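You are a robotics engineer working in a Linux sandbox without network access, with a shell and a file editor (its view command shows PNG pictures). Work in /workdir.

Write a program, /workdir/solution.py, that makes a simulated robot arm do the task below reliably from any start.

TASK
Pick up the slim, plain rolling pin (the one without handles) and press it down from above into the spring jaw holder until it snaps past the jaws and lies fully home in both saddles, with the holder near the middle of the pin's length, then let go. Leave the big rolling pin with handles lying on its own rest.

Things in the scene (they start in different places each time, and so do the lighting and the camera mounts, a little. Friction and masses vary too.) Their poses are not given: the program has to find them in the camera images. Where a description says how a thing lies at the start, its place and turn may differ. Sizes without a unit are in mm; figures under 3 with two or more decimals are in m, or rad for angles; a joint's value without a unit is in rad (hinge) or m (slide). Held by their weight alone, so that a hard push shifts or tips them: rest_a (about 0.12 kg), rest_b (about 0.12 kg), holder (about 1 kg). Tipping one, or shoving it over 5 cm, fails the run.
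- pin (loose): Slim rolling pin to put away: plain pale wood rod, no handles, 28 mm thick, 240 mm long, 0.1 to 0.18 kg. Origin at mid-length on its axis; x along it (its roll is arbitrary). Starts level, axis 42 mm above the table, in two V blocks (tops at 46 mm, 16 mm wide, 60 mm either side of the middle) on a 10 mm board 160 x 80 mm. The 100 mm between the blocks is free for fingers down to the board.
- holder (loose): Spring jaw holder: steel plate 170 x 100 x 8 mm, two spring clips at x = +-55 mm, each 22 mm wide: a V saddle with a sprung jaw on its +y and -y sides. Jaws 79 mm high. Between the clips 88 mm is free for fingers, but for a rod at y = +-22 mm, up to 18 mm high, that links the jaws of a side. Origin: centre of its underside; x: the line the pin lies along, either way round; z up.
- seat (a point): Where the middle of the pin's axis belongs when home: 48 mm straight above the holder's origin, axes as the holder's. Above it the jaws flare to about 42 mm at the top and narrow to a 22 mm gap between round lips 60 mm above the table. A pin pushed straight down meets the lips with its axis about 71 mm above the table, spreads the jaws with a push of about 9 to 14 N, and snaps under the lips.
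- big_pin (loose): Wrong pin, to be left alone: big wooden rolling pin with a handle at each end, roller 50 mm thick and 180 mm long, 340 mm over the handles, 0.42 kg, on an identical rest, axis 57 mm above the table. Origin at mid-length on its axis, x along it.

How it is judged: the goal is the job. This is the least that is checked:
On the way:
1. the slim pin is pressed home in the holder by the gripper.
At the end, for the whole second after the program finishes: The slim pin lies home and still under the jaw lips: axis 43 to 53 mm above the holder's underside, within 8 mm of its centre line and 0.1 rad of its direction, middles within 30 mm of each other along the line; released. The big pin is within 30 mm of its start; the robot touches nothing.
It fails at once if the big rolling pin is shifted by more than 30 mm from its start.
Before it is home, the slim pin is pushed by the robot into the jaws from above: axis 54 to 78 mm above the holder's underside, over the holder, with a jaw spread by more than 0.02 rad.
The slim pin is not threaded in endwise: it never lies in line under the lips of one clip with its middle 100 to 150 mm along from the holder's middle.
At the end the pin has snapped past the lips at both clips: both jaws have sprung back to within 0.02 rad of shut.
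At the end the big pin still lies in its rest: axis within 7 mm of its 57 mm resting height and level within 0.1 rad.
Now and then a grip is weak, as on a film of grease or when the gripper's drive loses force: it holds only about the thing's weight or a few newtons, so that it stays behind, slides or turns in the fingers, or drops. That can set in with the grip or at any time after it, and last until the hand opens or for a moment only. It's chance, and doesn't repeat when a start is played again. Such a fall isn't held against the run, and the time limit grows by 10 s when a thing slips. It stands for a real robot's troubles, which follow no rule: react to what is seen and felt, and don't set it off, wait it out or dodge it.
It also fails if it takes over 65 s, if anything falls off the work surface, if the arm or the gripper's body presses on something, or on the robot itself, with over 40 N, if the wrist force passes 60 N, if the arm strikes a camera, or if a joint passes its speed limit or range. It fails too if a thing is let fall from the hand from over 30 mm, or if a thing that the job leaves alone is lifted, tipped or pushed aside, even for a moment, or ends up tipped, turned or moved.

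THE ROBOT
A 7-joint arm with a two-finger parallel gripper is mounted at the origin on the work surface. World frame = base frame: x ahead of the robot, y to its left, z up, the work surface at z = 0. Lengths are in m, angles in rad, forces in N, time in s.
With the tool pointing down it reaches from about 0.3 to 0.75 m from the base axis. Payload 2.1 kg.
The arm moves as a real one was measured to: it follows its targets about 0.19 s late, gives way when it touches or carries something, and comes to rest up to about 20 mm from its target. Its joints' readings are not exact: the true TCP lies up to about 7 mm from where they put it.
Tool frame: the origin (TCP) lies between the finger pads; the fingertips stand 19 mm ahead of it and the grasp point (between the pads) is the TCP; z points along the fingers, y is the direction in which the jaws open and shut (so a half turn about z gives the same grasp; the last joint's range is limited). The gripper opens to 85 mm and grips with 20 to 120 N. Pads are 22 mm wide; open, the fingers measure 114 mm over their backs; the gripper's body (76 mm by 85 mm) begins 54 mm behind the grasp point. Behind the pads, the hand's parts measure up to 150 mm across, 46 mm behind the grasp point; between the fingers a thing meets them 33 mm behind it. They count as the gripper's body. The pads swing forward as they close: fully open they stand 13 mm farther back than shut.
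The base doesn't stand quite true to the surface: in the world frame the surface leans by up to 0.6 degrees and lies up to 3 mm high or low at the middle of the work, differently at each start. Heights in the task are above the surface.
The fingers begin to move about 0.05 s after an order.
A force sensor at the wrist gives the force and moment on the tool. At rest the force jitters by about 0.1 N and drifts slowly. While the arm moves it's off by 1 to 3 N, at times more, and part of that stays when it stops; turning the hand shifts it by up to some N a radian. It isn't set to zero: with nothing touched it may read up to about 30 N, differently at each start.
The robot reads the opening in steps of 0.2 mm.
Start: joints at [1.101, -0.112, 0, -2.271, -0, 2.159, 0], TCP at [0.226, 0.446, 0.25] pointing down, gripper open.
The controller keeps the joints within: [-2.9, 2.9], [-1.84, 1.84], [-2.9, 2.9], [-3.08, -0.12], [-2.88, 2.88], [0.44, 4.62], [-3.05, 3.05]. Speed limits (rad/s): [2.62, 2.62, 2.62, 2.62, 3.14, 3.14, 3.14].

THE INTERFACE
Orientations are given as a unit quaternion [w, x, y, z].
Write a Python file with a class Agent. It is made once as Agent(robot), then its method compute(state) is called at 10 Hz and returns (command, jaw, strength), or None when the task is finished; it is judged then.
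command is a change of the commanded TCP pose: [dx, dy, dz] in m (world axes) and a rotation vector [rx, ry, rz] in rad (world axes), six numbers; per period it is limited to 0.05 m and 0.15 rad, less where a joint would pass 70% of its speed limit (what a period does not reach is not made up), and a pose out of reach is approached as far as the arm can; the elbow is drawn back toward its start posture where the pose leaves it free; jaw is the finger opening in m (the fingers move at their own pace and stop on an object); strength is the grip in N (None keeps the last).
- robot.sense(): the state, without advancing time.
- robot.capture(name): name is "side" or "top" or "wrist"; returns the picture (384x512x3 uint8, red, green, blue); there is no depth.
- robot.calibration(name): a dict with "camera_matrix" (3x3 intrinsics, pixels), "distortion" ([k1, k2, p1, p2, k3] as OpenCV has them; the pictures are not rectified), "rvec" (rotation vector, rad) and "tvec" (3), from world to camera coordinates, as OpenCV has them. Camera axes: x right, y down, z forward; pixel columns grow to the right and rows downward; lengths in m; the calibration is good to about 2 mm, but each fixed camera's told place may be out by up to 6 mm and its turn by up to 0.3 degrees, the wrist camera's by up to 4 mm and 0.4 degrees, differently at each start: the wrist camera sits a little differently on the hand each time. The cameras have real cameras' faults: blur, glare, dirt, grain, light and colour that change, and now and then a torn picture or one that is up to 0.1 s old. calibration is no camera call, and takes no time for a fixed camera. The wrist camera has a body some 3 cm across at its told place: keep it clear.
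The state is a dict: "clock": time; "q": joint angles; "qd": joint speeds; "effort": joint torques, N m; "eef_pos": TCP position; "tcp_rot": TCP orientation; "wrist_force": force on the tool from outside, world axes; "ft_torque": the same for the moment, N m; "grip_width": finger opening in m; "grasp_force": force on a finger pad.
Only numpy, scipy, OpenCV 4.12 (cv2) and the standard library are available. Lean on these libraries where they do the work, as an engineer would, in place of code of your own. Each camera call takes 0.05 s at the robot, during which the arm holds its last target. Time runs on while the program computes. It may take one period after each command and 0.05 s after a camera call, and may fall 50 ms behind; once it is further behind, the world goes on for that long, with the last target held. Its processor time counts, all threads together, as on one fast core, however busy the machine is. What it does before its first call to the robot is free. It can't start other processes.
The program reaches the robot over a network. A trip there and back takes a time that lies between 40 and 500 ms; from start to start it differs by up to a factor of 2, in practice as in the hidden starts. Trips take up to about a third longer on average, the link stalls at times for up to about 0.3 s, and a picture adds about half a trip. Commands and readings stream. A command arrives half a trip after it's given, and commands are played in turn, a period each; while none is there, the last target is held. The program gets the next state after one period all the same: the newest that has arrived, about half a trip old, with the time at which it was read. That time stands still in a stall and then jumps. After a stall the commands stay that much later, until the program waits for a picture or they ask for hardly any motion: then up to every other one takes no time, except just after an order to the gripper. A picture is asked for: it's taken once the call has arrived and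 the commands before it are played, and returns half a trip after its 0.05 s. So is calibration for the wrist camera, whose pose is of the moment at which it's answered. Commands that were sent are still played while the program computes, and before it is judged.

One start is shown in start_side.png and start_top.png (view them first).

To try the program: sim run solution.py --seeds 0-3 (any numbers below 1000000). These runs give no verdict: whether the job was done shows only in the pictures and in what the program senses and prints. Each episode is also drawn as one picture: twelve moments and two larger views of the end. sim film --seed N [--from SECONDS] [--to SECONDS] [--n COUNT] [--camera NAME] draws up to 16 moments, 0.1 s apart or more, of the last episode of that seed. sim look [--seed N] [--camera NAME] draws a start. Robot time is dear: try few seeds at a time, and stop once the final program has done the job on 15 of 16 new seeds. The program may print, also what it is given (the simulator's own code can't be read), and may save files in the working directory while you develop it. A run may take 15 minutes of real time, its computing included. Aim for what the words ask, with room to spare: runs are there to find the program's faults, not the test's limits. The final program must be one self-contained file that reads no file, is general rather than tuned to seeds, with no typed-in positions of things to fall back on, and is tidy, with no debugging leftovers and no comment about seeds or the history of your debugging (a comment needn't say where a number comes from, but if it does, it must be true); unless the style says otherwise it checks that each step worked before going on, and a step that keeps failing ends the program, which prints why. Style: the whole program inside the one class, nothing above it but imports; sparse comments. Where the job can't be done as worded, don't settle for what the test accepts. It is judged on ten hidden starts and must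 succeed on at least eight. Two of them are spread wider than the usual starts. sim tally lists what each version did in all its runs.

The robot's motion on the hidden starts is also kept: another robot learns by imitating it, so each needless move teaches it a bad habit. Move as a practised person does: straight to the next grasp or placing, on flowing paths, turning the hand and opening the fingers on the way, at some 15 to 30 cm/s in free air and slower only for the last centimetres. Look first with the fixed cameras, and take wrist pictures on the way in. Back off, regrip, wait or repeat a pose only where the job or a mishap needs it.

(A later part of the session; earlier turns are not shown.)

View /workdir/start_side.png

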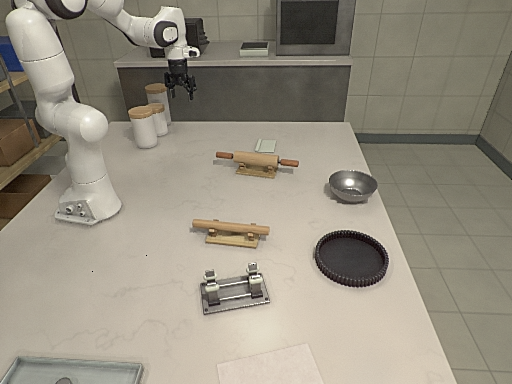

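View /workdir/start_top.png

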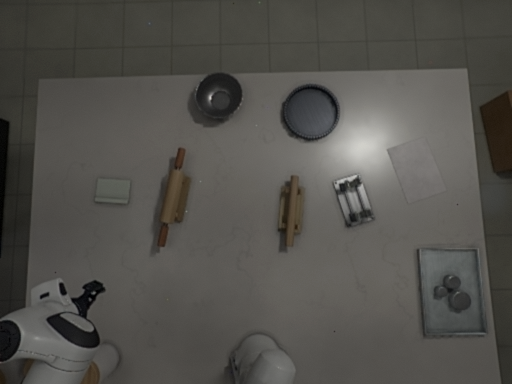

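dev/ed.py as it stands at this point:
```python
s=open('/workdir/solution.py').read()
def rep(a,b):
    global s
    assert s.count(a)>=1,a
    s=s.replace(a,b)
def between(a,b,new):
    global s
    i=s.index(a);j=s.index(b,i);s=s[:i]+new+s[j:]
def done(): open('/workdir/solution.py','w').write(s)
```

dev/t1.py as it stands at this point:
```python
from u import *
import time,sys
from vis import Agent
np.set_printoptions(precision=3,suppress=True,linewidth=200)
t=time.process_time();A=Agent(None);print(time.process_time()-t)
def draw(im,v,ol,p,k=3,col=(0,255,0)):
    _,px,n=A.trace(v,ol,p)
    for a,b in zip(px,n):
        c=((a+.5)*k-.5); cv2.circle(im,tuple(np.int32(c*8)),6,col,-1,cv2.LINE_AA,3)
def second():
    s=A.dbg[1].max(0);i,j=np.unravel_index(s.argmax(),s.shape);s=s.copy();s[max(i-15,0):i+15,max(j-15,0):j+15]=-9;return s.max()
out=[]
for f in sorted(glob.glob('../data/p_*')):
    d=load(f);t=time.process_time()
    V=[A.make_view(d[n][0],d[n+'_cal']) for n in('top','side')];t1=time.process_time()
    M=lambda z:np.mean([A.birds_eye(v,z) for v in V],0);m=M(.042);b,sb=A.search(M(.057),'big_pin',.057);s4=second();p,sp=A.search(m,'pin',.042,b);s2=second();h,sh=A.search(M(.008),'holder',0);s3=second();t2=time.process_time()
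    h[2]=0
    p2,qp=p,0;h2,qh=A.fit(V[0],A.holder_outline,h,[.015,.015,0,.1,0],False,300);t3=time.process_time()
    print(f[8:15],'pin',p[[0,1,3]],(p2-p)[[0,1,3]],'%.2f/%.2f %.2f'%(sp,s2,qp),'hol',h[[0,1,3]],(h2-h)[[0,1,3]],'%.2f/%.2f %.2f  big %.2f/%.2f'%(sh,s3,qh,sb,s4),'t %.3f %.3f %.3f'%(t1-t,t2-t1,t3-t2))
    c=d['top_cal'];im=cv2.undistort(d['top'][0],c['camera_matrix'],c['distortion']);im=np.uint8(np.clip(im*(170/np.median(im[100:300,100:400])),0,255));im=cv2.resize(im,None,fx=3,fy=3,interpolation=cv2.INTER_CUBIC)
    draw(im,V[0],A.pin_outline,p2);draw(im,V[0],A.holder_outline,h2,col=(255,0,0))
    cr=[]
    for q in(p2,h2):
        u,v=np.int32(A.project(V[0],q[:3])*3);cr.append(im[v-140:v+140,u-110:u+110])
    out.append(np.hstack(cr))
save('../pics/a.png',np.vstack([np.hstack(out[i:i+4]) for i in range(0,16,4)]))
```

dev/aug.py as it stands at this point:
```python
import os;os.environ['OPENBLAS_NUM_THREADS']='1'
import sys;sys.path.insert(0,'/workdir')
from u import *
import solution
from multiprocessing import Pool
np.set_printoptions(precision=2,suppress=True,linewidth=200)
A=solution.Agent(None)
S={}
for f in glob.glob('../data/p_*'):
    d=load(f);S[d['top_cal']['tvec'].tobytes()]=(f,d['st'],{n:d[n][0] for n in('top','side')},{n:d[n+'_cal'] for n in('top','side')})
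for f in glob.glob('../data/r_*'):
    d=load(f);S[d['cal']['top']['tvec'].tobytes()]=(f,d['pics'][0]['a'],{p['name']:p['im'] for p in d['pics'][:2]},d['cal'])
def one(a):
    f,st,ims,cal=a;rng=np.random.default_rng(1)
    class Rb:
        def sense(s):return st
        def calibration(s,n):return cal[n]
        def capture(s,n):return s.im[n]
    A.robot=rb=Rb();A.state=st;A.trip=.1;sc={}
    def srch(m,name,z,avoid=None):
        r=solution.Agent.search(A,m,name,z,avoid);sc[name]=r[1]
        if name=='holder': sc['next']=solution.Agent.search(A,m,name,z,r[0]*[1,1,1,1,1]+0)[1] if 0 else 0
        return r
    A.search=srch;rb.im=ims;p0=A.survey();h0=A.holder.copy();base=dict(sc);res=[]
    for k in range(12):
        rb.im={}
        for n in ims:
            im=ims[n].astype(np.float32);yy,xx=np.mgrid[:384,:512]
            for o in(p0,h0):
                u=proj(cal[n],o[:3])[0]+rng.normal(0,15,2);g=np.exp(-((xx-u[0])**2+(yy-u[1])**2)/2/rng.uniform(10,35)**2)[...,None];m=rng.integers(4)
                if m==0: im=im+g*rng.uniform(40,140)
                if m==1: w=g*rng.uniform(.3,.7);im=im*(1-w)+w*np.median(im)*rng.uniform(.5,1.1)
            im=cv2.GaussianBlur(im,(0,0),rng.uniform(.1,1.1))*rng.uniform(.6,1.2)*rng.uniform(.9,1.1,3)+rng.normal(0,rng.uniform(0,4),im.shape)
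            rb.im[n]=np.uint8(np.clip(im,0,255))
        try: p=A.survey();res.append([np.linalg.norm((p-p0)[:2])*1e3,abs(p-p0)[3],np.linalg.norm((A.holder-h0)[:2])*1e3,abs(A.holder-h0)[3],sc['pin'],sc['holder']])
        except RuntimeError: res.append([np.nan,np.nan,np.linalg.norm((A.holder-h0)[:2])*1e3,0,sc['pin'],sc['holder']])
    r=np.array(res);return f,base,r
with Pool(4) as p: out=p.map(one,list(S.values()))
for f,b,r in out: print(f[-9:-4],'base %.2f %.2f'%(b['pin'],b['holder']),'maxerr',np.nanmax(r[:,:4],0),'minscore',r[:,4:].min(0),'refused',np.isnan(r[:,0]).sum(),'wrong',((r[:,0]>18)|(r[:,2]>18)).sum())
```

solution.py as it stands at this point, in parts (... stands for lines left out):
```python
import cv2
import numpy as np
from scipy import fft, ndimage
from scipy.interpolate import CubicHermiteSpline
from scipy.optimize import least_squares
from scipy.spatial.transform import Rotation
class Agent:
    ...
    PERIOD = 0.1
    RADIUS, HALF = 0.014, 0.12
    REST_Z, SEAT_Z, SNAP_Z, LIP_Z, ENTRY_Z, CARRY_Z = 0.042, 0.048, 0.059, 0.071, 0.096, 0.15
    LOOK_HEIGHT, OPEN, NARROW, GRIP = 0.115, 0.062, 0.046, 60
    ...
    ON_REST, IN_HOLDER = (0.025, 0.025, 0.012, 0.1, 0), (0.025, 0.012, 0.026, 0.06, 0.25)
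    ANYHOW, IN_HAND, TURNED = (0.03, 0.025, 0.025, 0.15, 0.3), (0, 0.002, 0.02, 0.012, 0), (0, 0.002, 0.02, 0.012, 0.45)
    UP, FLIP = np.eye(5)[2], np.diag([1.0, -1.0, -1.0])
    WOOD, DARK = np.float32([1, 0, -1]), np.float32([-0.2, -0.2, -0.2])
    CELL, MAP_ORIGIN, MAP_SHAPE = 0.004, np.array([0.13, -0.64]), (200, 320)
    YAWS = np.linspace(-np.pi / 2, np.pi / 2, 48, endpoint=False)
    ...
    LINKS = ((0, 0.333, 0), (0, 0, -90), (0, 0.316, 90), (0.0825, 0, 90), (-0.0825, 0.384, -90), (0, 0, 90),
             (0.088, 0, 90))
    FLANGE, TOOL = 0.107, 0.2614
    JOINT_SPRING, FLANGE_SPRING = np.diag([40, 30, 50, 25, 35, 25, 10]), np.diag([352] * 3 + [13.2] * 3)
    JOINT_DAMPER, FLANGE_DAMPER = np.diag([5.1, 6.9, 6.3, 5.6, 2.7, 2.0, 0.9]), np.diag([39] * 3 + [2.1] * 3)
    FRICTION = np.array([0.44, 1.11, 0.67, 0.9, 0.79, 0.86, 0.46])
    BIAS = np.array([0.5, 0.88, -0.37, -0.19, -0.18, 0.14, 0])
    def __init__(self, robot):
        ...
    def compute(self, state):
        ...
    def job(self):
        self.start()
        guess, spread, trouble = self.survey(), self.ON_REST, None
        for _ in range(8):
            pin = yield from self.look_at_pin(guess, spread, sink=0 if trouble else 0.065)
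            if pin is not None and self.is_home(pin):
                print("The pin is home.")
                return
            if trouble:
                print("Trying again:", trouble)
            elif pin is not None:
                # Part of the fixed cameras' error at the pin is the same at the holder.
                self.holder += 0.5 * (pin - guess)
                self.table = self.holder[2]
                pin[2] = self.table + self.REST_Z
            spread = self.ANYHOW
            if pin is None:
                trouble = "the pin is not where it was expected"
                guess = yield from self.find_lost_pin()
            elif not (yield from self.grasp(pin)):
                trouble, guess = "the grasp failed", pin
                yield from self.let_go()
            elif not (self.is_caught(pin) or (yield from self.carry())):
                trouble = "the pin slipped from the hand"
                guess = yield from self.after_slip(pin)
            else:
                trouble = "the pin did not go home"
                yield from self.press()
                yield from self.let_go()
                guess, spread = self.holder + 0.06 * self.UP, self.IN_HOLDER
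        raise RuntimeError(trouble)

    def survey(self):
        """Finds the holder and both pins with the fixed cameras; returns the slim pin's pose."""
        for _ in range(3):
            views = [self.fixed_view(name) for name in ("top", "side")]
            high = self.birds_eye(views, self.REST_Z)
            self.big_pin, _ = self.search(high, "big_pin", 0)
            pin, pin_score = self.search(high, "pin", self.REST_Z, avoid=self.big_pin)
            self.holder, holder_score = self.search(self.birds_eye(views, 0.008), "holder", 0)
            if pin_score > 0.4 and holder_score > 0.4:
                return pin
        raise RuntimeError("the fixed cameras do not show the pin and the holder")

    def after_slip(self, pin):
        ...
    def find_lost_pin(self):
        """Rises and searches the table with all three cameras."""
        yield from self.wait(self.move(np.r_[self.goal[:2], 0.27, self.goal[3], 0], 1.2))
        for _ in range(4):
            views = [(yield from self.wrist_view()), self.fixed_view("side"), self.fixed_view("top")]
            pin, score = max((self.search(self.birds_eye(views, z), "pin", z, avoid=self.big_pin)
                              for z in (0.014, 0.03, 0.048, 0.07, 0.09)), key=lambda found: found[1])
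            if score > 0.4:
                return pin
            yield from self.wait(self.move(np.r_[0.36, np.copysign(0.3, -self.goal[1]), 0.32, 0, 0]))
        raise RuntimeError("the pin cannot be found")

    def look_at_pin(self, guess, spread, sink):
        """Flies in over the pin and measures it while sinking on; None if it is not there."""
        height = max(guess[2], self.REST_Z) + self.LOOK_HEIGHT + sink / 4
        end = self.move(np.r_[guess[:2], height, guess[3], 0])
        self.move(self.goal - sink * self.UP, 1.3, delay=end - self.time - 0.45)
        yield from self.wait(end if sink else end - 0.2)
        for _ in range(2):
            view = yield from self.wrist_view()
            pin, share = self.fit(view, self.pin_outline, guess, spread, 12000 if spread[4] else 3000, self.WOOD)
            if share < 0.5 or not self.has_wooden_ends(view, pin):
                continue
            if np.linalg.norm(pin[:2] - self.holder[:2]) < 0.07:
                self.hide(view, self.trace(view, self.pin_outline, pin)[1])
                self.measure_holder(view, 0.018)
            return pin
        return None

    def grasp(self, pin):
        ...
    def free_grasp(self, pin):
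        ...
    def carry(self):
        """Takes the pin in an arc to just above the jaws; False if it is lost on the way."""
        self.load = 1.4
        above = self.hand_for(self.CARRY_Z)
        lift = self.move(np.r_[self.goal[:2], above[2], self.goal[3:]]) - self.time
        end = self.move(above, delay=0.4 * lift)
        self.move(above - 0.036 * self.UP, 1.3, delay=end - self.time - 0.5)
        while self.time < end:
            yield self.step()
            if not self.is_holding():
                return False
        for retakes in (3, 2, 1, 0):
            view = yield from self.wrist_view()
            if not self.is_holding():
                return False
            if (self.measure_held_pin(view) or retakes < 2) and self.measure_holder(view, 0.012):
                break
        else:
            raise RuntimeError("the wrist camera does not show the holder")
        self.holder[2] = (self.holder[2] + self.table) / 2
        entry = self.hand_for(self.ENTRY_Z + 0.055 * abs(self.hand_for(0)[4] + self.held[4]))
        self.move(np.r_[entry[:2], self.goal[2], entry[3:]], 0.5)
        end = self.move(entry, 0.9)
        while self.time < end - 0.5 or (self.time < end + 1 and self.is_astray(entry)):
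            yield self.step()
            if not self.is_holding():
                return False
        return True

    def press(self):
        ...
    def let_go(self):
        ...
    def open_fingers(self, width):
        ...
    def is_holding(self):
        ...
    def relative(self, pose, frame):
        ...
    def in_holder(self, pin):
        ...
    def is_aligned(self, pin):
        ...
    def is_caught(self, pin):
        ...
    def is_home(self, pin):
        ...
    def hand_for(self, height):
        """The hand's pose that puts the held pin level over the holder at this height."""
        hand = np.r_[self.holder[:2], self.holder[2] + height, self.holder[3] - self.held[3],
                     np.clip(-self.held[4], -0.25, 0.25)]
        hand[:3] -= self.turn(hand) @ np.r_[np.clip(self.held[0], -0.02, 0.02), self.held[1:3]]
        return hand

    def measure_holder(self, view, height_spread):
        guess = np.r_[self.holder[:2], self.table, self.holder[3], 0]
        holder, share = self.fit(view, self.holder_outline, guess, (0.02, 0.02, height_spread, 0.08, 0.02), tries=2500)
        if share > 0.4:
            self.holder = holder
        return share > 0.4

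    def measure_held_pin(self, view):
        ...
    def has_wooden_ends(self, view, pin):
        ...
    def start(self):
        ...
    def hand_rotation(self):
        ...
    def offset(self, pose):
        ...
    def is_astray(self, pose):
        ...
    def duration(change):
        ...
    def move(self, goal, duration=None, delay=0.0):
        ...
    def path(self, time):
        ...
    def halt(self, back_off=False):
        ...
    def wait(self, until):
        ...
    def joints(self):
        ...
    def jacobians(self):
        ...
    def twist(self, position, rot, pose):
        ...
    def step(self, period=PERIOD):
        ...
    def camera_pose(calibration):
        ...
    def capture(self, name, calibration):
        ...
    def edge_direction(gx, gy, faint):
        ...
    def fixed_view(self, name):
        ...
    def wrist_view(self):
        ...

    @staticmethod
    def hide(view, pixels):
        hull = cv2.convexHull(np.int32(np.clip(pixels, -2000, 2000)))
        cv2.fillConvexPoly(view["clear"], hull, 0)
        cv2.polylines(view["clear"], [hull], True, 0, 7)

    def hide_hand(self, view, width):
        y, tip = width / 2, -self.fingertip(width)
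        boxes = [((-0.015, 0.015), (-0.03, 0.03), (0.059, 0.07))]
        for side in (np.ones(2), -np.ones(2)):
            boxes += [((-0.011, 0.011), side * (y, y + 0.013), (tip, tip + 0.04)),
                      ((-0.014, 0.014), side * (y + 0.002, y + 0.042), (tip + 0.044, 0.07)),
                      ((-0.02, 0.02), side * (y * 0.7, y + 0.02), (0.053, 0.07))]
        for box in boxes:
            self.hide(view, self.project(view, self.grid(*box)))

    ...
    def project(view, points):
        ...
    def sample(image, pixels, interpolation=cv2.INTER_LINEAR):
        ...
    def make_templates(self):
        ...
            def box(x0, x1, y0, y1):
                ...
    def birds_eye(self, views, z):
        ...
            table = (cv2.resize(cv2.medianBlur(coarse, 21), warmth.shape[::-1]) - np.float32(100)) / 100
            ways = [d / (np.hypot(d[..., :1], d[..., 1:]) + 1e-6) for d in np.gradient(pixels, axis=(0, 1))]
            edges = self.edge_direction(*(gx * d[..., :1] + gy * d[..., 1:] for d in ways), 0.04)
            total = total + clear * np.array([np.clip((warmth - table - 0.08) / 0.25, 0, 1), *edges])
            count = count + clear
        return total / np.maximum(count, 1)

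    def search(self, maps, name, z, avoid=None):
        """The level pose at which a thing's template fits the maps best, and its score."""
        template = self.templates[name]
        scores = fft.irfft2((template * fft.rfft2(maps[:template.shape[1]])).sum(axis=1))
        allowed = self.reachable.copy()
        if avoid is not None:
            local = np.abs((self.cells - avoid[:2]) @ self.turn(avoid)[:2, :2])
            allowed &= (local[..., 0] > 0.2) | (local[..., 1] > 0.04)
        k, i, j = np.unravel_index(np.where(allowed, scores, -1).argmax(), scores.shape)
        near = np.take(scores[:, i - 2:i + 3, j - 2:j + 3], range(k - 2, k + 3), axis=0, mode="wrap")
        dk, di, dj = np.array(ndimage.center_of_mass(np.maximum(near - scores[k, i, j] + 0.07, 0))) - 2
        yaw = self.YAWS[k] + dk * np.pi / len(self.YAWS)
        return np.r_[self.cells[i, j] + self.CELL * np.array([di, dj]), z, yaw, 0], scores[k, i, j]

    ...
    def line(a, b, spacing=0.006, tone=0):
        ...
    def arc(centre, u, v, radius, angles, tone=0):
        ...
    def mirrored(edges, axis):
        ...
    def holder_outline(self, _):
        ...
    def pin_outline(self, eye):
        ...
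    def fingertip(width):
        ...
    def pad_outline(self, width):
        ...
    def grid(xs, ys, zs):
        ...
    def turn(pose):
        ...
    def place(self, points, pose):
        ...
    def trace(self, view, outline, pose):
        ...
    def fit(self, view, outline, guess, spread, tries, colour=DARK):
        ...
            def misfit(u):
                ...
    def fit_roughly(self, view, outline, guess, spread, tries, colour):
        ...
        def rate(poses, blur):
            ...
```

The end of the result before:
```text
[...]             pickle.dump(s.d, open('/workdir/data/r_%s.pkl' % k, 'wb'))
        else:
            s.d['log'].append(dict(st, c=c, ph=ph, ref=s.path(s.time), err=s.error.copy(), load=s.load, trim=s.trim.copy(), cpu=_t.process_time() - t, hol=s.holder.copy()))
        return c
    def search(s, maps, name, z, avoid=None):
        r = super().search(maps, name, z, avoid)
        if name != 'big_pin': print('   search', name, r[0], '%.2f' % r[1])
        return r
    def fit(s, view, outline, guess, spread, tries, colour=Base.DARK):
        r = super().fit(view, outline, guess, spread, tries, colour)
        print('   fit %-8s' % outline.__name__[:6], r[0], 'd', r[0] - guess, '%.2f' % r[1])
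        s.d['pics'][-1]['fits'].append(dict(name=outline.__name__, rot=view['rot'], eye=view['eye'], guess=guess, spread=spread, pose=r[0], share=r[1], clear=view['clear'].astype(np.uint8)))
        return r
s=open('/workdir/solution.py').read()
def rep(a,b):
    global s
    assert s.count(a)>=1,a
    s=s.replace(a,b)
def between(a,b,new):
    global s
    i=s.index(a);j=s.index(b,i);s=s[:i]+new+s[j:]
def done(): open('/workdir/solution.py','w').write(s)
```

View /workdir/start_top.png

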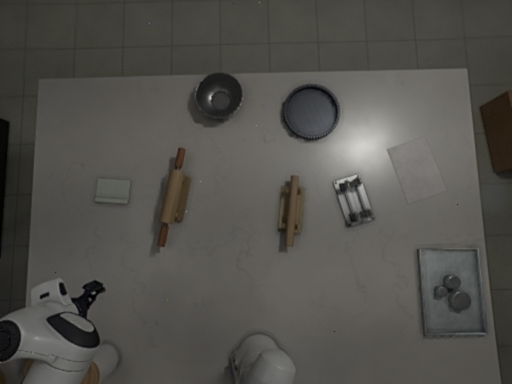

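```bash
cd /workdir/dev && cat > scenes.py <<'E'
exec(open('aug.py').read().split('def one')[0])
ims_=[]
for f,st,ims,cal in S.values():
    class Rb:
        def sense(s):return st
        def calibration(s,n):return cal[n]
        def capture(s,n):return ims[n]
    A.robot=Rb();A.state=st;A.trip=.1
    p=A.survey();print(f[-9:-4],'pin',p[[0,1,3]],'hol',A.holder[[0,1,3]],'big',A.big_pin[[0,1,3]])
    views=[A.fixed_view(n) for n in('top','side')]
    m=A.birds_eye(views,A.REST_Z)[0]
    t=cv2.resize(ims['top'],(320,240));w=np.uint8(np.repeat(m[::-1,::-1,None],3,2)*255)
    im=np.vstack([t,w]);cv2.putText(im,f[-9:-4],(5,15),0,.5,(255,255,0));ims_.append(im)
while len(ims_)%5: ims_.append(ims_[0]*0)
save('../pics/a.png',np.vstack([np.hstack(ims_[i:i+5]) for i in range(0,len(ims_),5)]))
E
python3 scenes.py
```

View /workdir/pics/a.png

```text
ea0e6 pin [ 0.46 -0.08 -0.16] hol [ 0.64  0.25 -0.17] big [ 0.59 -0.25  0.2 ]
93e19 pin [0.4  0.35 0.36] hol [ 0.54 -0.17  0.16] big [ 0.6  0.  -0. ]
c8c1c pin [ 0.52 -0.01  0.29] hol [0.57 0.14 0.16] big [ 0.6  -0.24 -0.39]
f4abb pin [ 0.53 -0.29  0.12] hol [ 0.47  0.31 -0.06] big [ 0.59 -0.01  0.38]
89f3a pin [0.59 0.07 0.55] hol [ 0.53  0.28 -0.21] big [ 0.63 -0.21  0.21]
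78b43 pin [ 0.45 -0.04  0.39] hol [ 0.58  0.32 -0.15] big [ 0.58 -0.26 -0.23]
4f7bb pin [ 0.62  0.3  -0.09] hol [ 0.49 -0.08  0.21] big [ 0.61 -0.26 -0.19]
ba9e5 pin [ 0.64  0.15 -0.05] hol [0.42 0.07 0.03] big [ 0.52 -0.26  0.07]
9e921 pin [0.54 0.03 0.02] hol [ 0.58  0.22 -0.26] big [ 0.55 -0.22 -0.52]
06318 pin [ 0.44  0.02 -0.24] hol [ 0.55  0.19 -0.18] big [ 0.55 -0.21  0.07]
afbbd pin [ 0.56  0.12 -0.12] hol [ 0.59 -0.08  0.25] big [ 0.58 -0.24 -0.26]
f6de4 pin [ 0.52  0.26 -0.14] hol [ 0.54 -0.35 -0.27] big [ 0.59 -0.02  0.41]
4f048 pin [ 0.52  0.35 -0.26] hol [ 0.4  -0.32 -0.29] big [0.55 0.02 0.1 ]
fcf1d pin [ 0.55 -0.32 -0.26] hol [ 0.49  0.33 -0.13] big [ 0.49  0.03 -0.11]
f5006 pin [ 0.6   0.1  -0.17] hol [ 0.62 -0.23 -0.23] big [ 0.54  0.28 -0.27]
fb7a1 pin [ 0.57 -0.07 -0.16] hol [ 0.57 -0.33 -0.26] big [ 0.61  0.28 -0.13]
a4089 pin [0.67 0.09 0.47] hol [ 0.53  0.29 -0.09] big [ 0.58 -0.23  0.28]
e3ce8 pin [ 0.48  0.29 -0.12] hol [ 0.43 -0.31 -0.25] big [0.58 0.03 0.07]
f3589 pin [0.54 0.26 0.13] hol [ 0.63 -0.24 -0.07] big [0.53 0.02 0.09]
```

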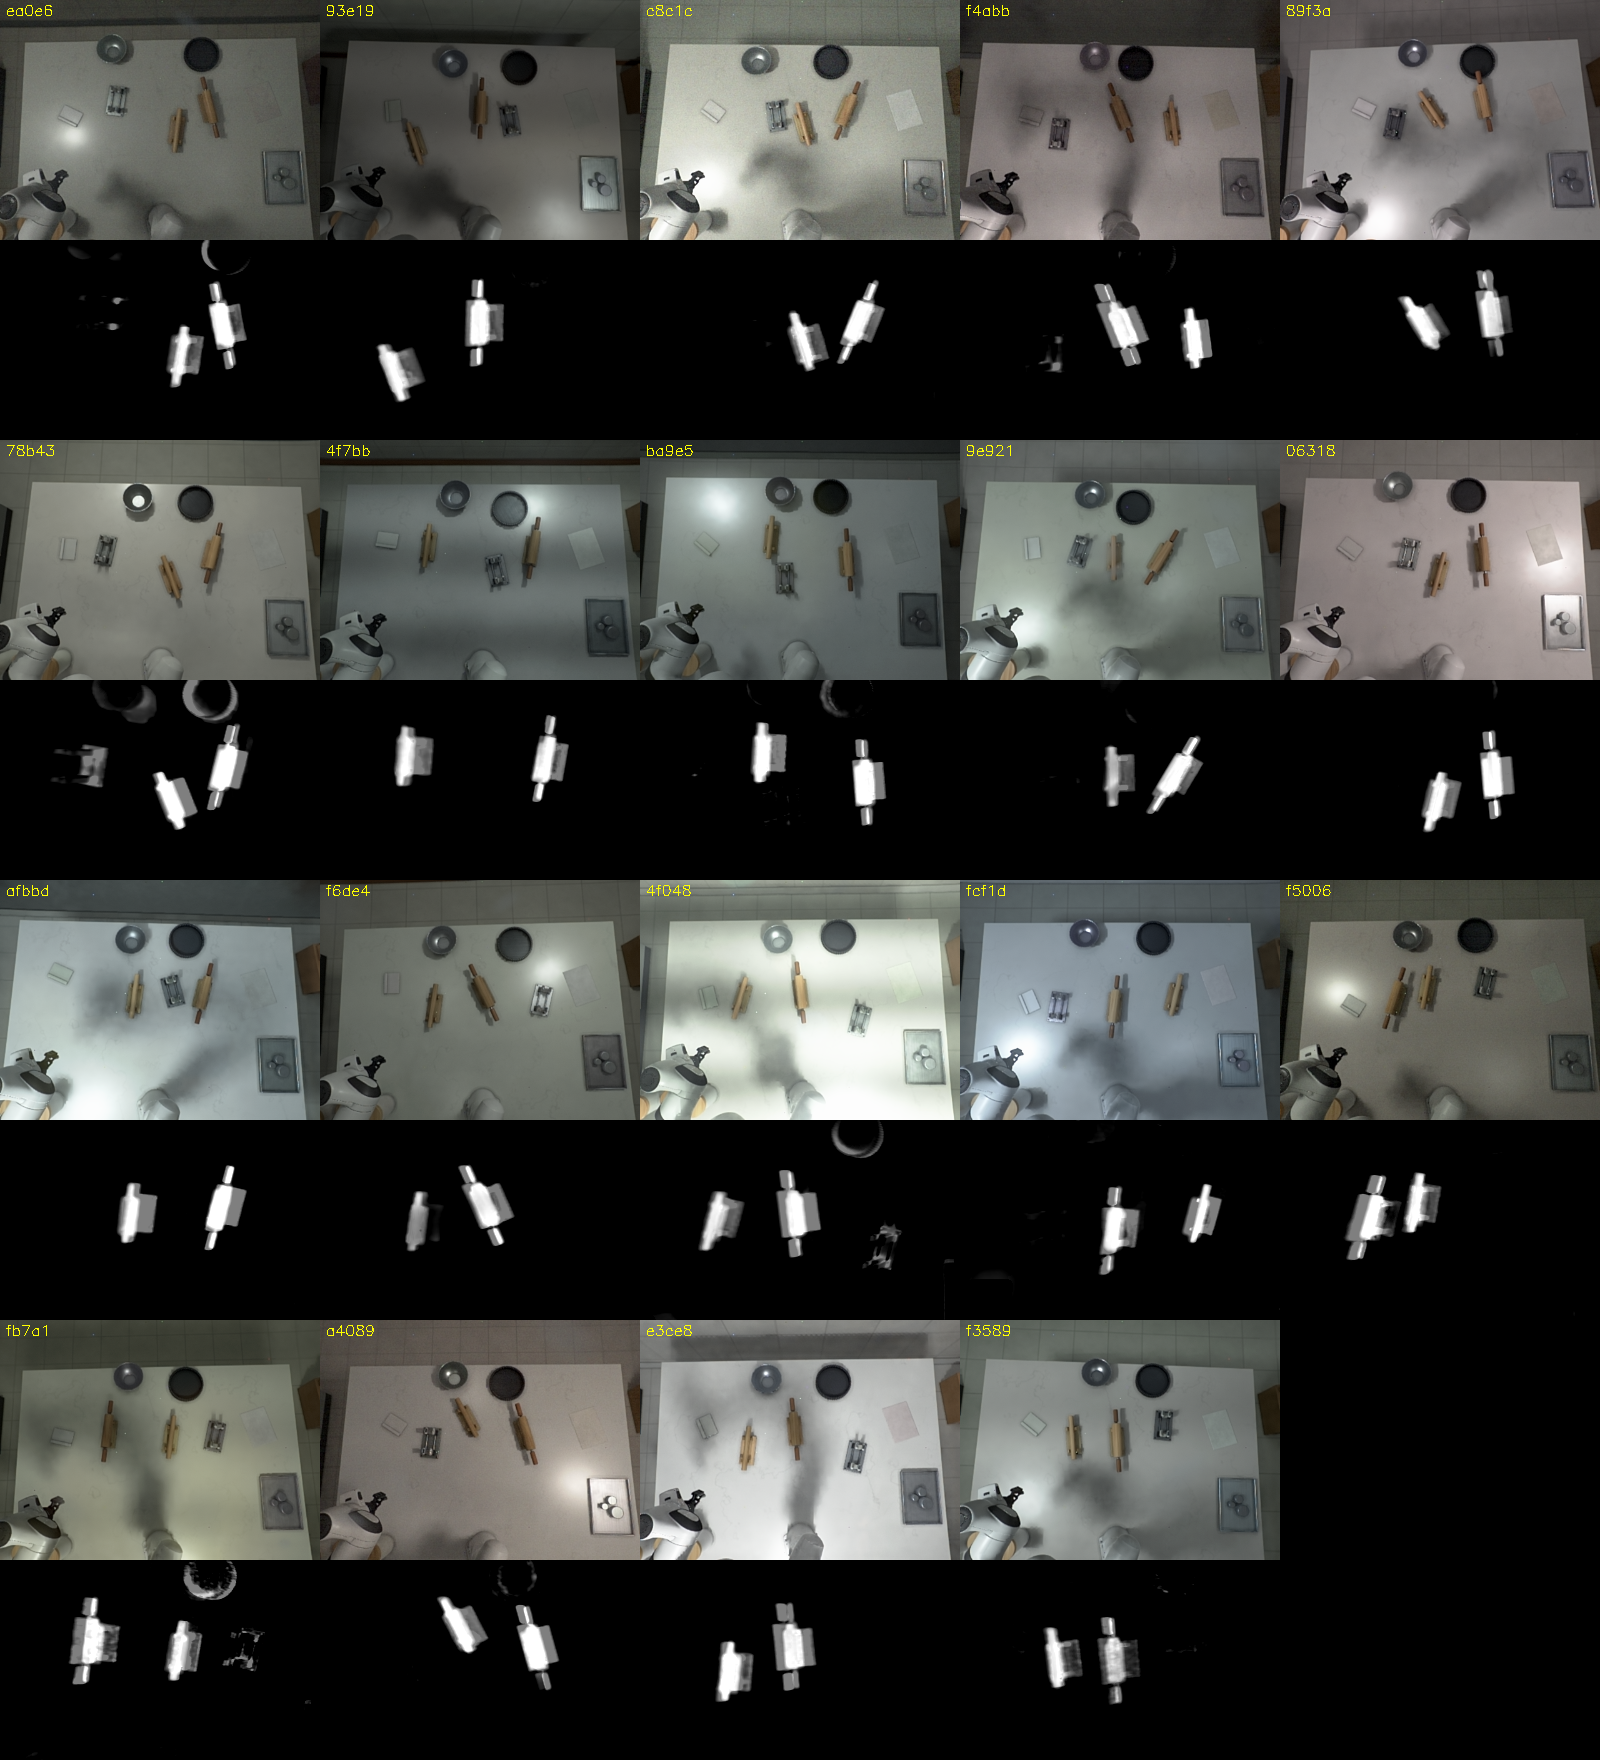

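```bash
cd /workdir/dev && cp ../solution.py bak_before_mask.py && python3 - <<'E'
from ed import *
between('''            high = self.birds_eye(views, self.REST_Z)''','''        raise RuntimeError("the fixed cameras''','''            self.big_pin, _ = self.search(views, "big_pin", 0.05)
            self.big_pin[2] = 0
            self.hide_big_pin(views)
            pin, pin_score = self.search(views, "pin", self.REST_Z)
            self.holder, holder_score = self.search(views, "holder", 0.008)
            self.holder[2] = 0
            if pin_score > 0.25 and holder_score > 0.3:
                return pin
''')
rep('''            pin, score = max((self.search(self.birds_eye(views, z), "pin", z, avoid=self.big_pin)
                              for z in (0.014, 0.03, 0.048, 0.07, 0.09)), key=lambda found: found[1])
''','''            self.hide_big_pin(views)
            pin, score = max((self.search(views, "pin", z) for z in (0.014, 0.03, 0.048, 0.07, 0.09)),
                             key=lambda found: found[1])
''')
between('''    def search(self, maps''','''        near = np.take''','''    def search(self, views, name, z):
        """The level pose at which a thing's template fits the maps at height z best, and its score."""
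        template = self.templates[name]
        maps = self.birds_eye(views, z)[:template.shape[1]]
        scores = fft.irfft2((template * fft.rfft2(maps)).sum(axis=1))
        k, i, j = np.unravel_index(np.where(self.reachable, scores, -1).argmax(), scores.shape)
''')
rep('''    def hide_hand(self''','''    def hide_big_pin(self, views):
        roller, board = self.grid((-0.09, 0.09), (-0.022, 0.022), 0.075), self.grid((-0.08, 0.08), (-0.04, 0.04), 0)
        corners = self.place(np.vstack([roller, board, self.grid((-0.17, 0.17), 0, (0.045, 0.069))]), self.big_pin)
        for view in views:
            self.hide(view, self.project(view, corners))

    def hide_hand(self''')
done()
for f in ('aug.py',):
    t=open(f).read()
    t=t.replace("def srch(m,name,z,avoid=None):","def srch(m,name,z):").replace("search(A,m,name,z,avoid)","search(A,m,name,z)").replace("        if name=='holder': sc['next']=solution.Agent.search(A,m,name,z,r[0]*[1,1,1,1,1]+0)[1] if 0 else 0\n","")
    t=t.replace("((r[:,0]>18)|(r[:,2]>18)).sum())","[x.round(2).tolist() for x in r[((r[:,0]>18)|(r[:,2]>18))]])")
    open(f,'w').write(t)
t=open('wrap.py').read().replace("z, avoid=None","z").replace("z, avoid","z");open('wrap.py','w').write(t)
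E
time python3 aug.py
```

```text
ea0e6 base 0.79 0.66 maxerr [ 2.18  0.   25.09  0.06] minscore [0.47 0.51] refused 0 wrong [[0.7, 0.0, 25.09, 0.04, 0.66, 0.52], [0.73, 0.0, 24.09, 0.06, 0.75, 0.52]]
93e19 base 0.74 0.78 maxerr [2.7  0.01 2.33 0.01] minscore [0.37 0.55] refused 0 wrong []
c8c1c base 0.79 0.69 maxerr [2.32 0.01 4.94 0.05] minscore [0.31 0.49] refused 0 wrong []
f4abb base 0.85 0.87 maxerr [1.56 0.01 0.69 0.02] minscore [0.55 0.73] refused 0 wrong []
89f3a base 0.74 0.79 maxerr [5.18 0.01 2.13 0.01] minscore [0.42 0.52] refused 0 wrong []
78b43 base 0.86 0.54 maxerr [1.02 0.01 2.31 0.01] minscore [0.59 0.4 ] refused 0 wrong []
4f7bb base 0.68 0.73 maxerr [5.32 0.02 3.24 0.01] minscore [0.39 0.53] refused 0 wrong []
ba9e5 base 0.80 0.73 maxerr [1.86 0.01 2.85 0.01] minscore [0.49 0.52] refused 0 wrong []
9e921 base 0.62 0.71 maxerr [1.75 0.01 7.66 0.05] minscore [0.25 0.46] refused 2 wrong []
06318 base 0.80 0.82 maxerr [4.25 0.02 1.88 0.01] minscore [0.28 0.62] refused 0 wrong []
afbbd base 0.72 0.76 maxerr [4.29 0.02 2.04 0.01] minscore [0.42 0.56] refused 0 wrong []
f6de4 base 0.56 0.74 maxerr [2.92 0.02 3.26 0.01] minscore [0.23 0.54] refused 1 wrong []
4f048 base 0.70 0.49 maxerr [  2.94   0.01 866.5    0.01] minscore [0.35 0.23] refused 1 wrong [[nan, nan, 866.5, 0.0, 0.58, 0.23]]
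fcf1d base 0.85 0.79 maxerr [0.86 0.   3.03 0.02] minscore [0.63 0.55] refused 0 wrong []
f5006 base 0.84 0.84 maxerr [1.58 0.01 1.78 0.01] minscore [0.47 0.61] refused 0 wrong []
fb7a1 base 0.79 0.69 maxerr [2.96 0.02 1.2  0.01] minscore [0.38 0.56] refused 0 wrong []
a4089 base 0.78 0.99 maxerr [3.48 0.02 0.96 0.  ] minscore [0.45 0.79] refused 0 wrong []
e3ce8 base 0.79 0.88 maxerr [1.37 0.02 1.64 0.01] minscore [0.49 0.67] refused 0 wrong []
f3589 base 0.75 0.71 maxerr [1.75 0.01 1.83 0.01] minscore [0.47 0.53] refused 0 wrong []

real	0m18.141s
user	0m47.679s
sys	0m7.670s
```

```bash
cd /workdir/dev && cat stab.py replay.py; ls ../data | wc -l; cat slide.py drop.py stay.py
```

```text
from replay import *
import time
for key in sys.argv[1:]:
    for p,v in views(key):
        F=[x for x in p['fits'] if x['name']!='<lambda>'];res=[];t=time.process_time();clear=v['clear'].copy()
        for i in range(10):
            v['clear'][:]=clear;o=A.rng.uniform(-1,1,5)*[.006,.006,.003,.03,0];r=[]
            if abs(p['b']['grip_width']-.028)<.005:
                A.held=np.zeros(5);A.measure_held_pin(v);r=[A.held]
                if len(F)>1: A.holder=F[1]['pose']+o;A.measure_holder(v,.012);r.append(A.holder)
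            elif F:
                pin,_=A.fit(v,A.pin_outline,F[0]['guess']+o,F[0]['spread'],colour=A.WOOD,tries=3000);r=[pin]
                if len(F)>1: A.hide(v,A.trace(v,A.pin_outline,pin)[1]);A.holder=F[1]['pose']+o;A.measure_holder(v,.018);r.append(A.holder)
                else: A.table=pin[2]-.042
            res.append(np.ravel(r))
        res=np.array(res)*1e3;m=np.median(res,0)
        print(key,'%4.1f'%p['b']['clock'],'%.3f'%((time.process_time()-t)/10),'dev',np.abs(res-m).max(0),'med',m)
from show import *
import time
np.set_printoptions(precision=1,suppress=True,linewidth=220)
def views(key):
    d=load('/workdir/data/r_%s.pkl'%key);A.mount_checked=False
    class Rb:
        def sense(s): s.n+=1;return s.p['a'] if s.n==1 else s.p['b']
        def capture(s,n): return s.p['im']
        def calibration(s,n): return d['cal'][n]
    A.robot=rb=Rb();A.state=d['pics'][0]['a'];A.start();A.step=lambda *a:None
    for p in d['pics']:
        if p['name']!='wrist':continue
        rb.p=p;rb.n=0;g=A.wrist_view();next(g)
        try: next(g)
        except StopIteration as e: yield p,e.value
def refit(keys,out=None):
    for key in keys:
        for p,v in views(key):
            fits=[];o=type(A).fit
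            def f(view,ol,*a,**k):
                r=o(A,view,ol,*a,**k);fits.append(dict(name=ol.__name__,rot=view['rot'],eye=view['eye'],pose=r[0],clear=view['clear'].copy()));print(key,'%.1f'%p['b']['clock'],ol.__name__[:4],r[0]*1e3,'%.2f'%r[1]);return r
            A.fit=f
            F=[x for x in p['fits'] if x['name']!='<lambda>']
            if abs(p['b']['grip_width']-.028)<.005:
                A.held=np.zeros(5);A.measure_held_pin(v)
                if len(F)>1: A.holder=F[1]['guess'];A.measure_holder(v,.012)
            elif F:
                pin,_=A.fit(v,A.pin_outline,F[0]['guess']*[1,1,0,1,1]+A.UP*(.06 if len(F)>1 else F[0]['guess'][2]),F[0]['spread'],colour=A.WOOD,tries=3000)
                if len(F)>1: A.hide(v,A.trace(v,A.pin_outline,pin)[1]);A.holder=F[1]['guess'];A.measure_holder(v,.018);print('      rel',A.in_holder(pin)*1e3)
                else: A.table=pin[2]-.042
            del A.fit
            if out is not None:
                c=A.wrist;k=1.3;im=cv2.resize(np.uint8(cv2.undistort(p['im'],c['camera_matrix'],c['distortion'])*(.7+.3*fits[0]['clear'][...,None])),None,fx=k,fy=k,interpolation=cv2.INTER_CUBIC)
                for x in fits:
                    for a in A.trace(dict(x,matrix=c['camera_matrix']),getattr(A,x['name']),x['pose'])[1]:
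                        if 0<a[0]<511 and 0<a[1]<383 and x['clear'][int(a[1]),int(a[0])]: cv2.circle(im,tuple(np.int32(((a+.5)*k-.5)*8)),7,{'p':(0,200,0),'h':(255,0,0)}[x['name'][0]],-1,cv2.LINE_AA,3)
                out.append(im)
if __name__=='__main__':
    out=[];refit(sys.argv[1:],out)
    while len(out)%3: out.append(out[0]*0)
    save('/workdir/pics/a.png',np.vstack([np.hstack(out[i:i+3]) for i in range(0,len(out),3)]))
36

Logged = Agent
class Agent(Logged):
    n = 0; force = None
    def step(s, *a):
        c, jaw, g = super().step(*a)
        if s.force is not None and s.force[0] <= s.time < s.force[1]: jaw = max(jaw, s.force[2])
        return c, jaw, g
    def press(s):
        s.n += 1
        if s.n == 1: s.force = (s.time + 0.5, s.time + 9, 0.029)
        yield from super().press(); s.force = None

Logged = Agent
class Agent(Logged):
    n = 0; force = None
    def step(s, *a):
        c, jaw, g = super().step(*a)
        if s.force is not None and s.force[0] <= s.time < s.force[1]: jaw = s.force[2]
        return c, jaw, g
    def carry(s):
        s.n += 1
        if s.n == 1: s.force = (s.time + 1.3, s.time + 1.55, 0.036)
        return (yield from super().carry())

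Logged = Agent
class Agent(Logged):
    n = 0; force = None
    def step(s, *a):
        c, jaw, g = super().step(*a)
        if s.force is not None and s.force[0] <= s.time < s.force[1]: jaw = s.force[2]
        return c, jaw, g
    def carry(s):
        s.n += 1
        if s.n == 1: s.force = (s.time, s.time + 0.55, 0.032)
        return (yield from super().carry())
```

```bash
cd /workdir/dev && cat > far.py <<'E'
import os;os.environ['OPENBLAS_NUM_THREADS']='1'
from replay import *
from multiprocessing import Pool
def one(key):
    out=[]
    for p,v in views(key):
        F=[x for x in p['fits'] if x['name']!='<lambda>']
        if abs(p['b']['grip_width']-.028)>.005 or len(F)<2 or F[-1]['name']!='holder_outline': continue
        A.held=np.zeros(5);A.measure_held_pin(v);true=F[-1]['pose']
        s='%s prior err %s share %.2f |'%(key,((F[-1]['guess']-true)*1e3)[:4],F[-1]['share'])
        for sp,tries in(((.02,.02),2500),((.03,.02),4000),((.04,.03),9000)):
            for dx in(-.03,-.02,0,.02,.03):
                r=[]
                for i in range(3):
                    g=true*[1,1,1,1,0]+[dx,0,0,0,0]+A.rng.uniform(-1,1,5)*[.002,.008,.003,.04,0]
                    h,sh=A.fit(v,A.holder_outline,g,(*sp,.012,.08,.02),tries)
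                    r.append('.' if np.linalg.norm((h-true)[:2])<.003 and sh>.4 else 'r' if sh<=.4 else '[%d,%d:%.2f]'%(*(h-true)[:2]*1e3,sh))
                s+=' '+''.join(r)
            s+=' |'
        out.append(s);break
    return out
keys=[f[-9:-4] for f in glob.glob('../data/r_*')]
with Pool(4) as p:
    for o in p.map(one,keys):
        for s in o: print(s)
E
time python3 far.py
```

```text
fcf1d prior err [-4.9 -8.9 -2.3 -0.6] share 0.88 | [-10,1:0.64][-10,1:0.63][-10,1:0.63] ... ... ... [20,-2:0.55][20,-2:0.54][20,-2:0.57] | ... ... ... ... ... | ... ... ... ... ... |
ba9e5 prior err [ 2.7 -2.4 -1.3  5.3] share 0.70 | [-12,0:0.52][-12,0:0.53][-8,0:0.55] ... [4,3:0.77][4,3:0.78][4,3:0.72] [4,3:0.78][4,3:0.77][6,1:0.61] [10,3:0.52][15,0:0.63][10,3:0.54] | ... [4,3:0.78][5,1:0.62][4,3:0.75] [4,3:0.76][4,3:0.77][4,3:0.78] [4,3:0.77][4,3:0.77][4,3:0.78] [4,3:0.70][4,3:0.78][4,3:0.78] | [4,3:0.78][4,3:0.78][4,3:0.78] [4,3:0.77][4,3:0.78][4,3:0.77] [4,3:0.78][4,3:0.78][4,3:0.78] [4,3:0.77][4,3:0.78][4,3:0.78] [4,3:0.75][4,3:0.77][5,1:0.58] |
4f048 prior err [11.   5.3  0.4  2.4] share 0.77 | [-8,2:0.56][-8,5:0.63][-8,4:0.61] ... ... ... [14,0:0.44][8,-4:0.71][8,-4:0.70] | ... ... ... ... ... | ... ... ... ... ... |
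93e19 prior err [ 3.   3.5 -0.2  4.7] share 0.75 | [-10,0:0.50][-7,0:0.64][-7,0:0.63] ... ... ... [13,6:0.41][10,0:0.65][8,0:0.61] | ... ... ... ... ... | ... ... ... ... ... |
9e921 prior err [-4.2  1.5  8.4 43.5] share 0.72 | r[-7,-2:0.43]r ... ... ... [14,-7:0.60][9,-4:0.58][14,-7:0.60] | ... ... ... ... ... | ... ... ... ... ... |
c8c1c prior err [ 1.2 -4.3  3.3  0.2] share 0.79 | [-10,-1:0.62][-10,0:0.66][-20,-3:0.49] ... ... ... [22,3:0.67][23,3:0.62][9,0:0.61] | ... ... ... ... ... | ... ... ... ... ... |
afbbd prior err [-5.6 10.9 -0.4  1. ] share 0.61 | [-9,-3:0.55][-9,-1:0.45][-7,0:0.42] ... ... ... [13,-3:0.66][9,0:0.49][11,0:0.45] | ..[0,-4:0.64] ... ... ... ... | ... ... ... ... ... |
f6de4 prior err [4.5 1.1 4.6 3.5] share 0.77 | [-9,4:0.42][-8,4:0.47][-8,4:0.45] ... ... ... r[13,-5:0.56][9,-4:0.64] | ... ... ... ... ... | ... ... ... ... ... |
4f7bb prior err [-1.7  1.5  4.   3. ] share 0.74 | [-11,0:0.51][-7,0:0.56][-7,0:0.55] ... ... ... [9,8:0.50][9,0:0.66][10,0:0.62] | ... ... ... ... ... | ... ... ... ... ... |
fb7a1 prior err [-3.4  6.7 -0.3 16. ] share 0.86 | [-12,3:0.56][-10,3:0.60][-10,3:0.62] ... ... ... [8,-2:0.69][8,-2:0.70][8,-2:0.72] | ... ... ... ... ... | ... ... ... ... ... |
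89f3a prior err [-3.7 -9.7 -2.1 20.2] share 0.78 | [-10,2:0.62][-10,2:0.62][-10,2:0.63] ... ... ... [22,-5:0.59][21,-5:0.60][21,-5:0.62] | ... ... ... ... ... | ... ... ... ... ... |
ea0e6 prior err [ -5.1  -3.9   1.7 -31.4] share 0.85 | [-10,1:0.63][-10,1:0.65][-10,1:0.63] ... ... [1,-4:0.63].. [22,-3:0.56][22,-3:0.59][22,-3:0.58] | ... ... ... ... ... | ... ... ... ... ... |
78b43 prior err [-6.5 -3.4 -1.9 25.2] share 0.68 | [-10,2:0.63][-10,3:0.58][-7,2:0.66] ... ... ... [9,0:0.71][10,-1:0.70][9,0:0.72] | ... ... ... ... ... | ... ... ... ... ... |
a4089 prior err [-4.3 -3.7 -8.9 10.6] share 0.80 | [-10,0:0.53][-10,0:0.54][-9,0:0.62] ... ... ... [14,-1:0.71][10,-1:0.74][14,-1:0.72] | ... ... ... ... ... | ... ... ... ... ... |
e3ce8 prior err [ 4.9  8.8  1.9 22.4] share 0.83 | [-9,4:0.57][-9,2:0.53][-8,4:0.58] ... ... ... [8,-2:0.64][7,-3:0.69][9,-4:0.69] | ... ... ... ... ... | ... ... ... ... ... |
f5006 prior err [ 1.   6.2  2.4 29. ] share 0.80 | r[-9,0:0.40]r ... ... ... [10,-4:0.66][8,-3:0.68][10,-4:0.59] | ... ... ... ... ... | ... ... ... ... ... |
f3589 prior err [ 0.7  8.9  2.7 21.8] share 0.63 | [-9,2:0.42][-9,2:0.46]r ... ... ... [7,-2:0.58][9,-2:0.57][10,-2:0.60] | ... ... ... ... ... | ... ... ... ... ... |
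06318 prior err [-2.1  0.6  2.7 19.6] share 0.78 | [-9,2:0.56][-7,2:0.59][-6,2:0.60] ... ... ... [13,1:0.42]rr | ... ... ... ... ... | ... ... ... ... ... |
f4abb prior err [ -7.1 -12.7  -2.5  28. ] share 0.84 | [-11,1:0.64][-11,1:0.64][-11,1:0.66] ... ... ... [22,-1:0.57][22,-1:0.59][21,-2:0.59] | ... ... ... ... ... | ... ... ... ... ... |

real	0m18.952s
user	0m56.624s
sys	0m2.125s
```

```bash
cd /workdir/dev && python3 - <<'E'
from ed import *
rep("pin_score > 0.25 and","pin_score > 0.2 and")
rep("self.measure_holder(view, 0.018)","self.measure_holder(view, (0.02, 0.02, 0.018))")
rep("self.measure_holder(view, 0.012)","self.measure_holder(view, (0.033, 0.024, 0.012))")
rep("def measure_holder(self, view, height_spread)","def measure_holder(self, view, spread)")
rep("(0.02, 0.02, height_spread, 0.08, 0.02), tries=2500)","(*spread, 0.08, 0.02), tries=6000)")
rep('''                print("The pin is home.")''','''                print("The pin is home: x, y, z in the holder (mm):", np.round(self.in_holder(pin)[:3] * 1000))''')
done()
for f in('stab.py','replay.py'):
    t=open(f).read().replace("measure_holder(v,.012)","measure_holder(v,(.033,.024,.012))").replace("measure_holder(v,.018)","measure_holder(v,(.02,.02,.018))");open(f,'w').write(t)
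E
export OPENBLAS_NUM_THREADS=1; ls ../data/r_* | sed 's/.*r_//;s/.pkl//' | xargs -P4 -n5 python3 stab.py | cut -c1-110 | sort
```

```text
06318  3.8 0.039 dev [0.  0.  0.  0.1 0. ] med [ 448.7   10.6   40.2 -270.2    0. ]
06318  7.7 0.116 dev [ 0.   0.   0.1  0.2  0.   0.1  0.   0.6  1.3 10.5] med [   0.    -0.1   -0.6    1.8    0
06318 11.2 0.117 dev [0.1 0.1 0.4 0.7 5.1 0.  0.1 0.4 0.8 0.1] med [ 564.   176.9   47.4 -204.9  -30.4  564.3 
4f048  3.5 0.033 dev [0.  0.  0.  0.1 0. ] med [ 534.2  345.4   36.9 -285.5    0. ]
4f048  9.7 0.107 dev [0.  0.  0.  0.1 0.  0.1 0.1 0.5 1.5 2.4] med [   0.     0.2   -2.3    4.2    0.   402.6 
4f048 13.5 0.109 dev [0.1 0.  0.2 0.4 2.5 0.1 0.  0.1 0.5 1.4] med [ 402.  -323.6   44.7 -306.   -14.8  404.1 
4f7bb  3.9 0.034 dev [0.  0.  0.1 0.4 0. ] med [ 632.9  298.9   39.2 -113.9    0. ]
4f7bb  7.2 0.035 dev [11.4  0.4 15.2  3.5 33.5] med [ 632.5  299.1   35.3 -118.5  -45.4]
4f7bb 12.3 0.108 dev [0.  0.  0.1 0.5 0.  0.  0.1 0.4 0.8 2. ] med [  0.   -0.    2.5  -5.5   0.  498.6 -82.8 
4f7bb 16.0 0.101 dev [0.1 0.  0.4 1.  5.8 0.  0.1 0.9 1.2 2.1] med [499.9 -84.4  45.6 193.9 -23.9 501.2 -84.5 
78b43  4.0 0.033 dev [0.  0.  0.  0.1 0. ] med [452.4 -45.7  40.5 361.1   0. ]
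78b43  8.8 0.114 dev [ 0.   0.   0.1  0.2  0.   0.1  0.8  2.5 10.5 24.3] med [   0.    -0.1    0.1    2.6    0
78b43 12.3 0.105 dev [0.1 0.  0.2 0.5 2.5 0.1 0.1 0.7 1.2 4.1] med [ 599.1  323.5   48.9 -178.2  -14.3  598.1 
89f3a  3.9 0.034 dev [0.  0.  0.  0.2 0. ] med [602.   61.7  40.9 541.    0. ]
89f3a  7.9 0.102 dev [0.  0.  0.  0.4 0.  0.  0.  0.1 0.4 0.9] med [   0.    -0.     1.5   -2.6    0.   538.5 
89f3a 11.6 0.110 dev [0.  0.  0.1 0.2 1.  0.1 0.  0.1 0.3 0.6] med [ 541.   276.7   48.7 -229.    -6.7  540.  
93e19  2.7 0.042 dev [0.  0.  0.  0.1 0. ] med [402.9 353.6  39.2 350.1   0. ]
93e19  8.3 0.119 dev [0.  0.  0.1 0.1 0.  0.  0.1 0.6 0.6 1.2] med [   0.     0.     0.6   -0.1    0.   539.  
93e19 12.1 0.120 dev [0.1 0.1 0.2 0.4 2.  0.1 0.  0.1 0.4 2.1] med [ 539.  -173.9   45.1  144.8  -18.6  540.9 
9e921  4.2 0.041 dev [0.  0.  0.1 0.1 0. ] med [548.1  26.5  43.1   7.8   0. ]
9e921  8.1 0.121 dev [0.  0.  0.  0.1 0.  0.1 0.1 0.5 1.1 1.9] med [   0.    -0.1    2.7    2.4    0.   588.8 
9e921 14.1 0.106 dev [0.1 0.1 0.4 0.6 5.3 0.  0.  0.1 0.4 1.8] med [ 591.2  218.9   51.6 -305.7   -3.8  590.5 
a4089  4.3 0.034 dev [0.  0.  0.  0.1 0. ] med [674.3  87.1  40.7 455.1   0. ]
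a4089  8.3 0.110 dev [0.  0.  0.  0.3 0.  0.1 0.  0.1 0.5 1.2] med [   0.    -0.3   -1.4   -2.7    0.   542.9 
a4089 12.5 0.110 dev [0.  0.  0.2 0.3 2.1 0.  0.  0.3 0.7 1.3] med [ 539.3  289.2   47.1 -111.1  -12.   542.8 
afbbd  3.7 0.036 dev [0.  0.  0.  0.1 0. ] med [ 562.6  116.    39.  -128.4    0. ]
afbbd  7.5 0.122 dev [0.  0.  0.  0.3 0.  0.9 0.1 1.5 1.8 3.3] med [  0.    0.   -0.6   0.5   0.  599.1 -94.3 
afbbd 11.3 0.101 dev [0.  0.  0.2 0.4 2.3 0.1 0.  0.1 0.4 1. ] med [596.1 -95.2  45.6 240.4  -1.3 599.8 -95.  
ba9e5  3.9 0.034 dev [0.  0.  0.  0.1 0. ] med [640.8 156.2  40.6 -87.5   0. ]
ba9e5  8.0 0.108 dev [0.  0.  0.1 0.2 0.  0.2 0.3 3.2 1.3 5.4] med [  0.    0.1  -1.9  -1.    0.  419.2  78.6 
ba9e5 11.6 0.109 dev [0.1 0.  0.3 0.6 3.  0.  0.  0.3 0.4 0.2] med [410.7  73.9  42.8  29.5  -6.2 419.6  74.  
c8c1c  4.2 0.037 dev [0.  0.  0.1 0.2 0. ] med [527.1 -15.1  38.7 274.5   0. ]
c8c1c  8.0 0.172 dev [0.  0.  0.2 0.3 3.1 0.5 0.2 1.9 0.9 2.2] med [  0.    0.2  -0.1  -2.3  32.2 575.5 138.1 
c8c1c 11.8 0.107 dev [0.1 0.  0.2 0.4 2.2 0.  0.  0.4 0.7 0.4] med [576.6 136.6  46.8 153.4   8.5 577.4 136.8 
e3ce8  3.5 0.034 dev [0.  0.  0.1 0.2 0. ] med [ 488.8  284.5   43.5 -135.5    0. ]
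e3ce8  9.1 0.107 dev [0.  0.  0.  0.1 0.  0.1 0.1 0.8 0.8 5.5] med [   0.     0.3   -7.     2.2    0.   429.  
e3ce8 13.7 0.116 dev [0.  0.  0.2 0.3 2.4 0.  0.  0.1 0.5 0.9] med [ 423.  -316.3   44.5 -281.2  -35.6  429.4 
ea0e6  4.3 0.034 dev [0.  0.  0.1 0.1 0. ] med [ 466.5  -88.2   38.9 -171.5    0. ]
ea0e6  9.2 0.000 dev [] med []
ea0e6 11.4 0.034 dev [0.  0.  0.3 0.5 4.1] med [ 544.4  199.9   11.2 -152.1   -8.9]
ea0e6 14.9 0.146 dev [ 0.   0.   0.1  0.   0.6  6.3  6.7  2.  36.1  0. ] med [  0.    1.2 -19.8 -14.4  52.   -
ea0e6 18.6 0.107 dev [0.1 0.  0.5 1.4 6.1 0.1 0.2 1.2 0.7 0.9] med [ 645.2  250.2   47.3 -157.5   -8.4  649.9 
f3589  3.4 0.035 dev [0.  0.1 0.1 0.6 0. ] med [546.2 254.8  41.2 104.4   0. ]
f3589  8.7 0.107 dev [0.  0.  0.1 0.5 0.  0.8 0.3 1.8 1.3 6.3] med [   0.     0.9   -7.     3.9    0.   630.7 
f3589 12.8 0.105 dev [0.1 0.  0.2 0.4 2.2 0.1 0.  0.1 0.2 1.3] med [ 625.5 -256.5   46.5 -103.8   -6.6  632.1 
f4abb  5.5 0.032 dev [0.  0.  0.1 0.1 0. ] med [ 534.5 -304.7   41.4   91.2    0. ]
f4abb 11.5 0.101 dev [0.  0.  0.1 0.2 0.  0.1 0.  0.1 1.  2.6] med [  0.   -0.3   2.5  -4.    0.  477.5 315.4 
f4abb 15.1 0.106 dev [0.1 0.  0.2 0.2 2.8 0.1 0.  0.1 0.3 2.4] med [ 479.   315.3   47.5 -100.5  -34.2  479.4 
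f5006  4.1 0.051 dev [0.  0.  0.  0.2 0. ] med [ 596.4   90.1   40.6 -196.9    0. ]
f5006  8.8 0.115 dev [0.  0.  0.1 0.2 0.  0.4 0.3 1.3 0.4 8.1] med [   0.     0.1   -2.7    0.8    0.   625.3 
f5006 12.6 0.112 dev [0.  0.  0.1 0.5 1.9 0.1 0.  1.  0.9 3.1] med [ 621.2 -231.6   46.3 -262.6  -10.6  625.8 
f6de4  3.1 0.034 dev [0.  0.  0.  0.2 0. ] med [ 529.4  252.1   39.1 -167.5    0. ]
f6de4  8.8 0.105 dev [ 0.   0.   0.1  0.2  0.   0.   0.2  1.   1.  10.1] med [   0.     0.3   -7.     1.9    0
f6de4 12.3 0.105 dev [0.1 0.  0.1 0.1 1.6 0.  0.1 0.5 0.3 0.2] med [ 537.7 -353.9   62.3 -298.3  -28.6  541.1 
f6de4 18.0 0.106 dev [0.1 0.  0.2 0.4 2.7 0.  0.  0.1 0.5 0.4] med [ 536.5 -355.1   39.2 -303.7  -32.3  544.2 
fb7a1  4.5 0.037 dev [0.  0.  0.1 0.1 0. ] med [ 571.3  -80.1   42.5 -179.8    0. ]
fb7a1  8.6 0.103 dev [0.  0.  0.1 0.1 0.  0.1 0.1 0.6 0.5 1.4] med [   0.    -0.1    1.1    0.8    0.   571.7 
fb7a1 12.3 0.104 dev [0.1 0.  0.3 0.3 3.  0.  0.  0.1 0.3 1.1] med [ 570.6 -332.8   48.9 -267.2   -4.4  572.6 
fcf1d  5.7 0.037 dev [0.  0.  0.  0.1 0. ] med [ 555.7 -327.6   36.6 -288.4    0. ]
fcf1d 11.9 0.105 dev [0.  0.  0.1 0.1 0.  0.  0.  0.2 0.5 5.1] med [   0.     0.1   -3.1   -1.4    0.   500.5 
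fcf1d 15.6 0.103 dev [0.1 0.  0.2 0.5 2.7 0.  0.1 0.3 0.9 3.3] med [ 502.5  333.6   51.  -153.3    9.5  501.8
```

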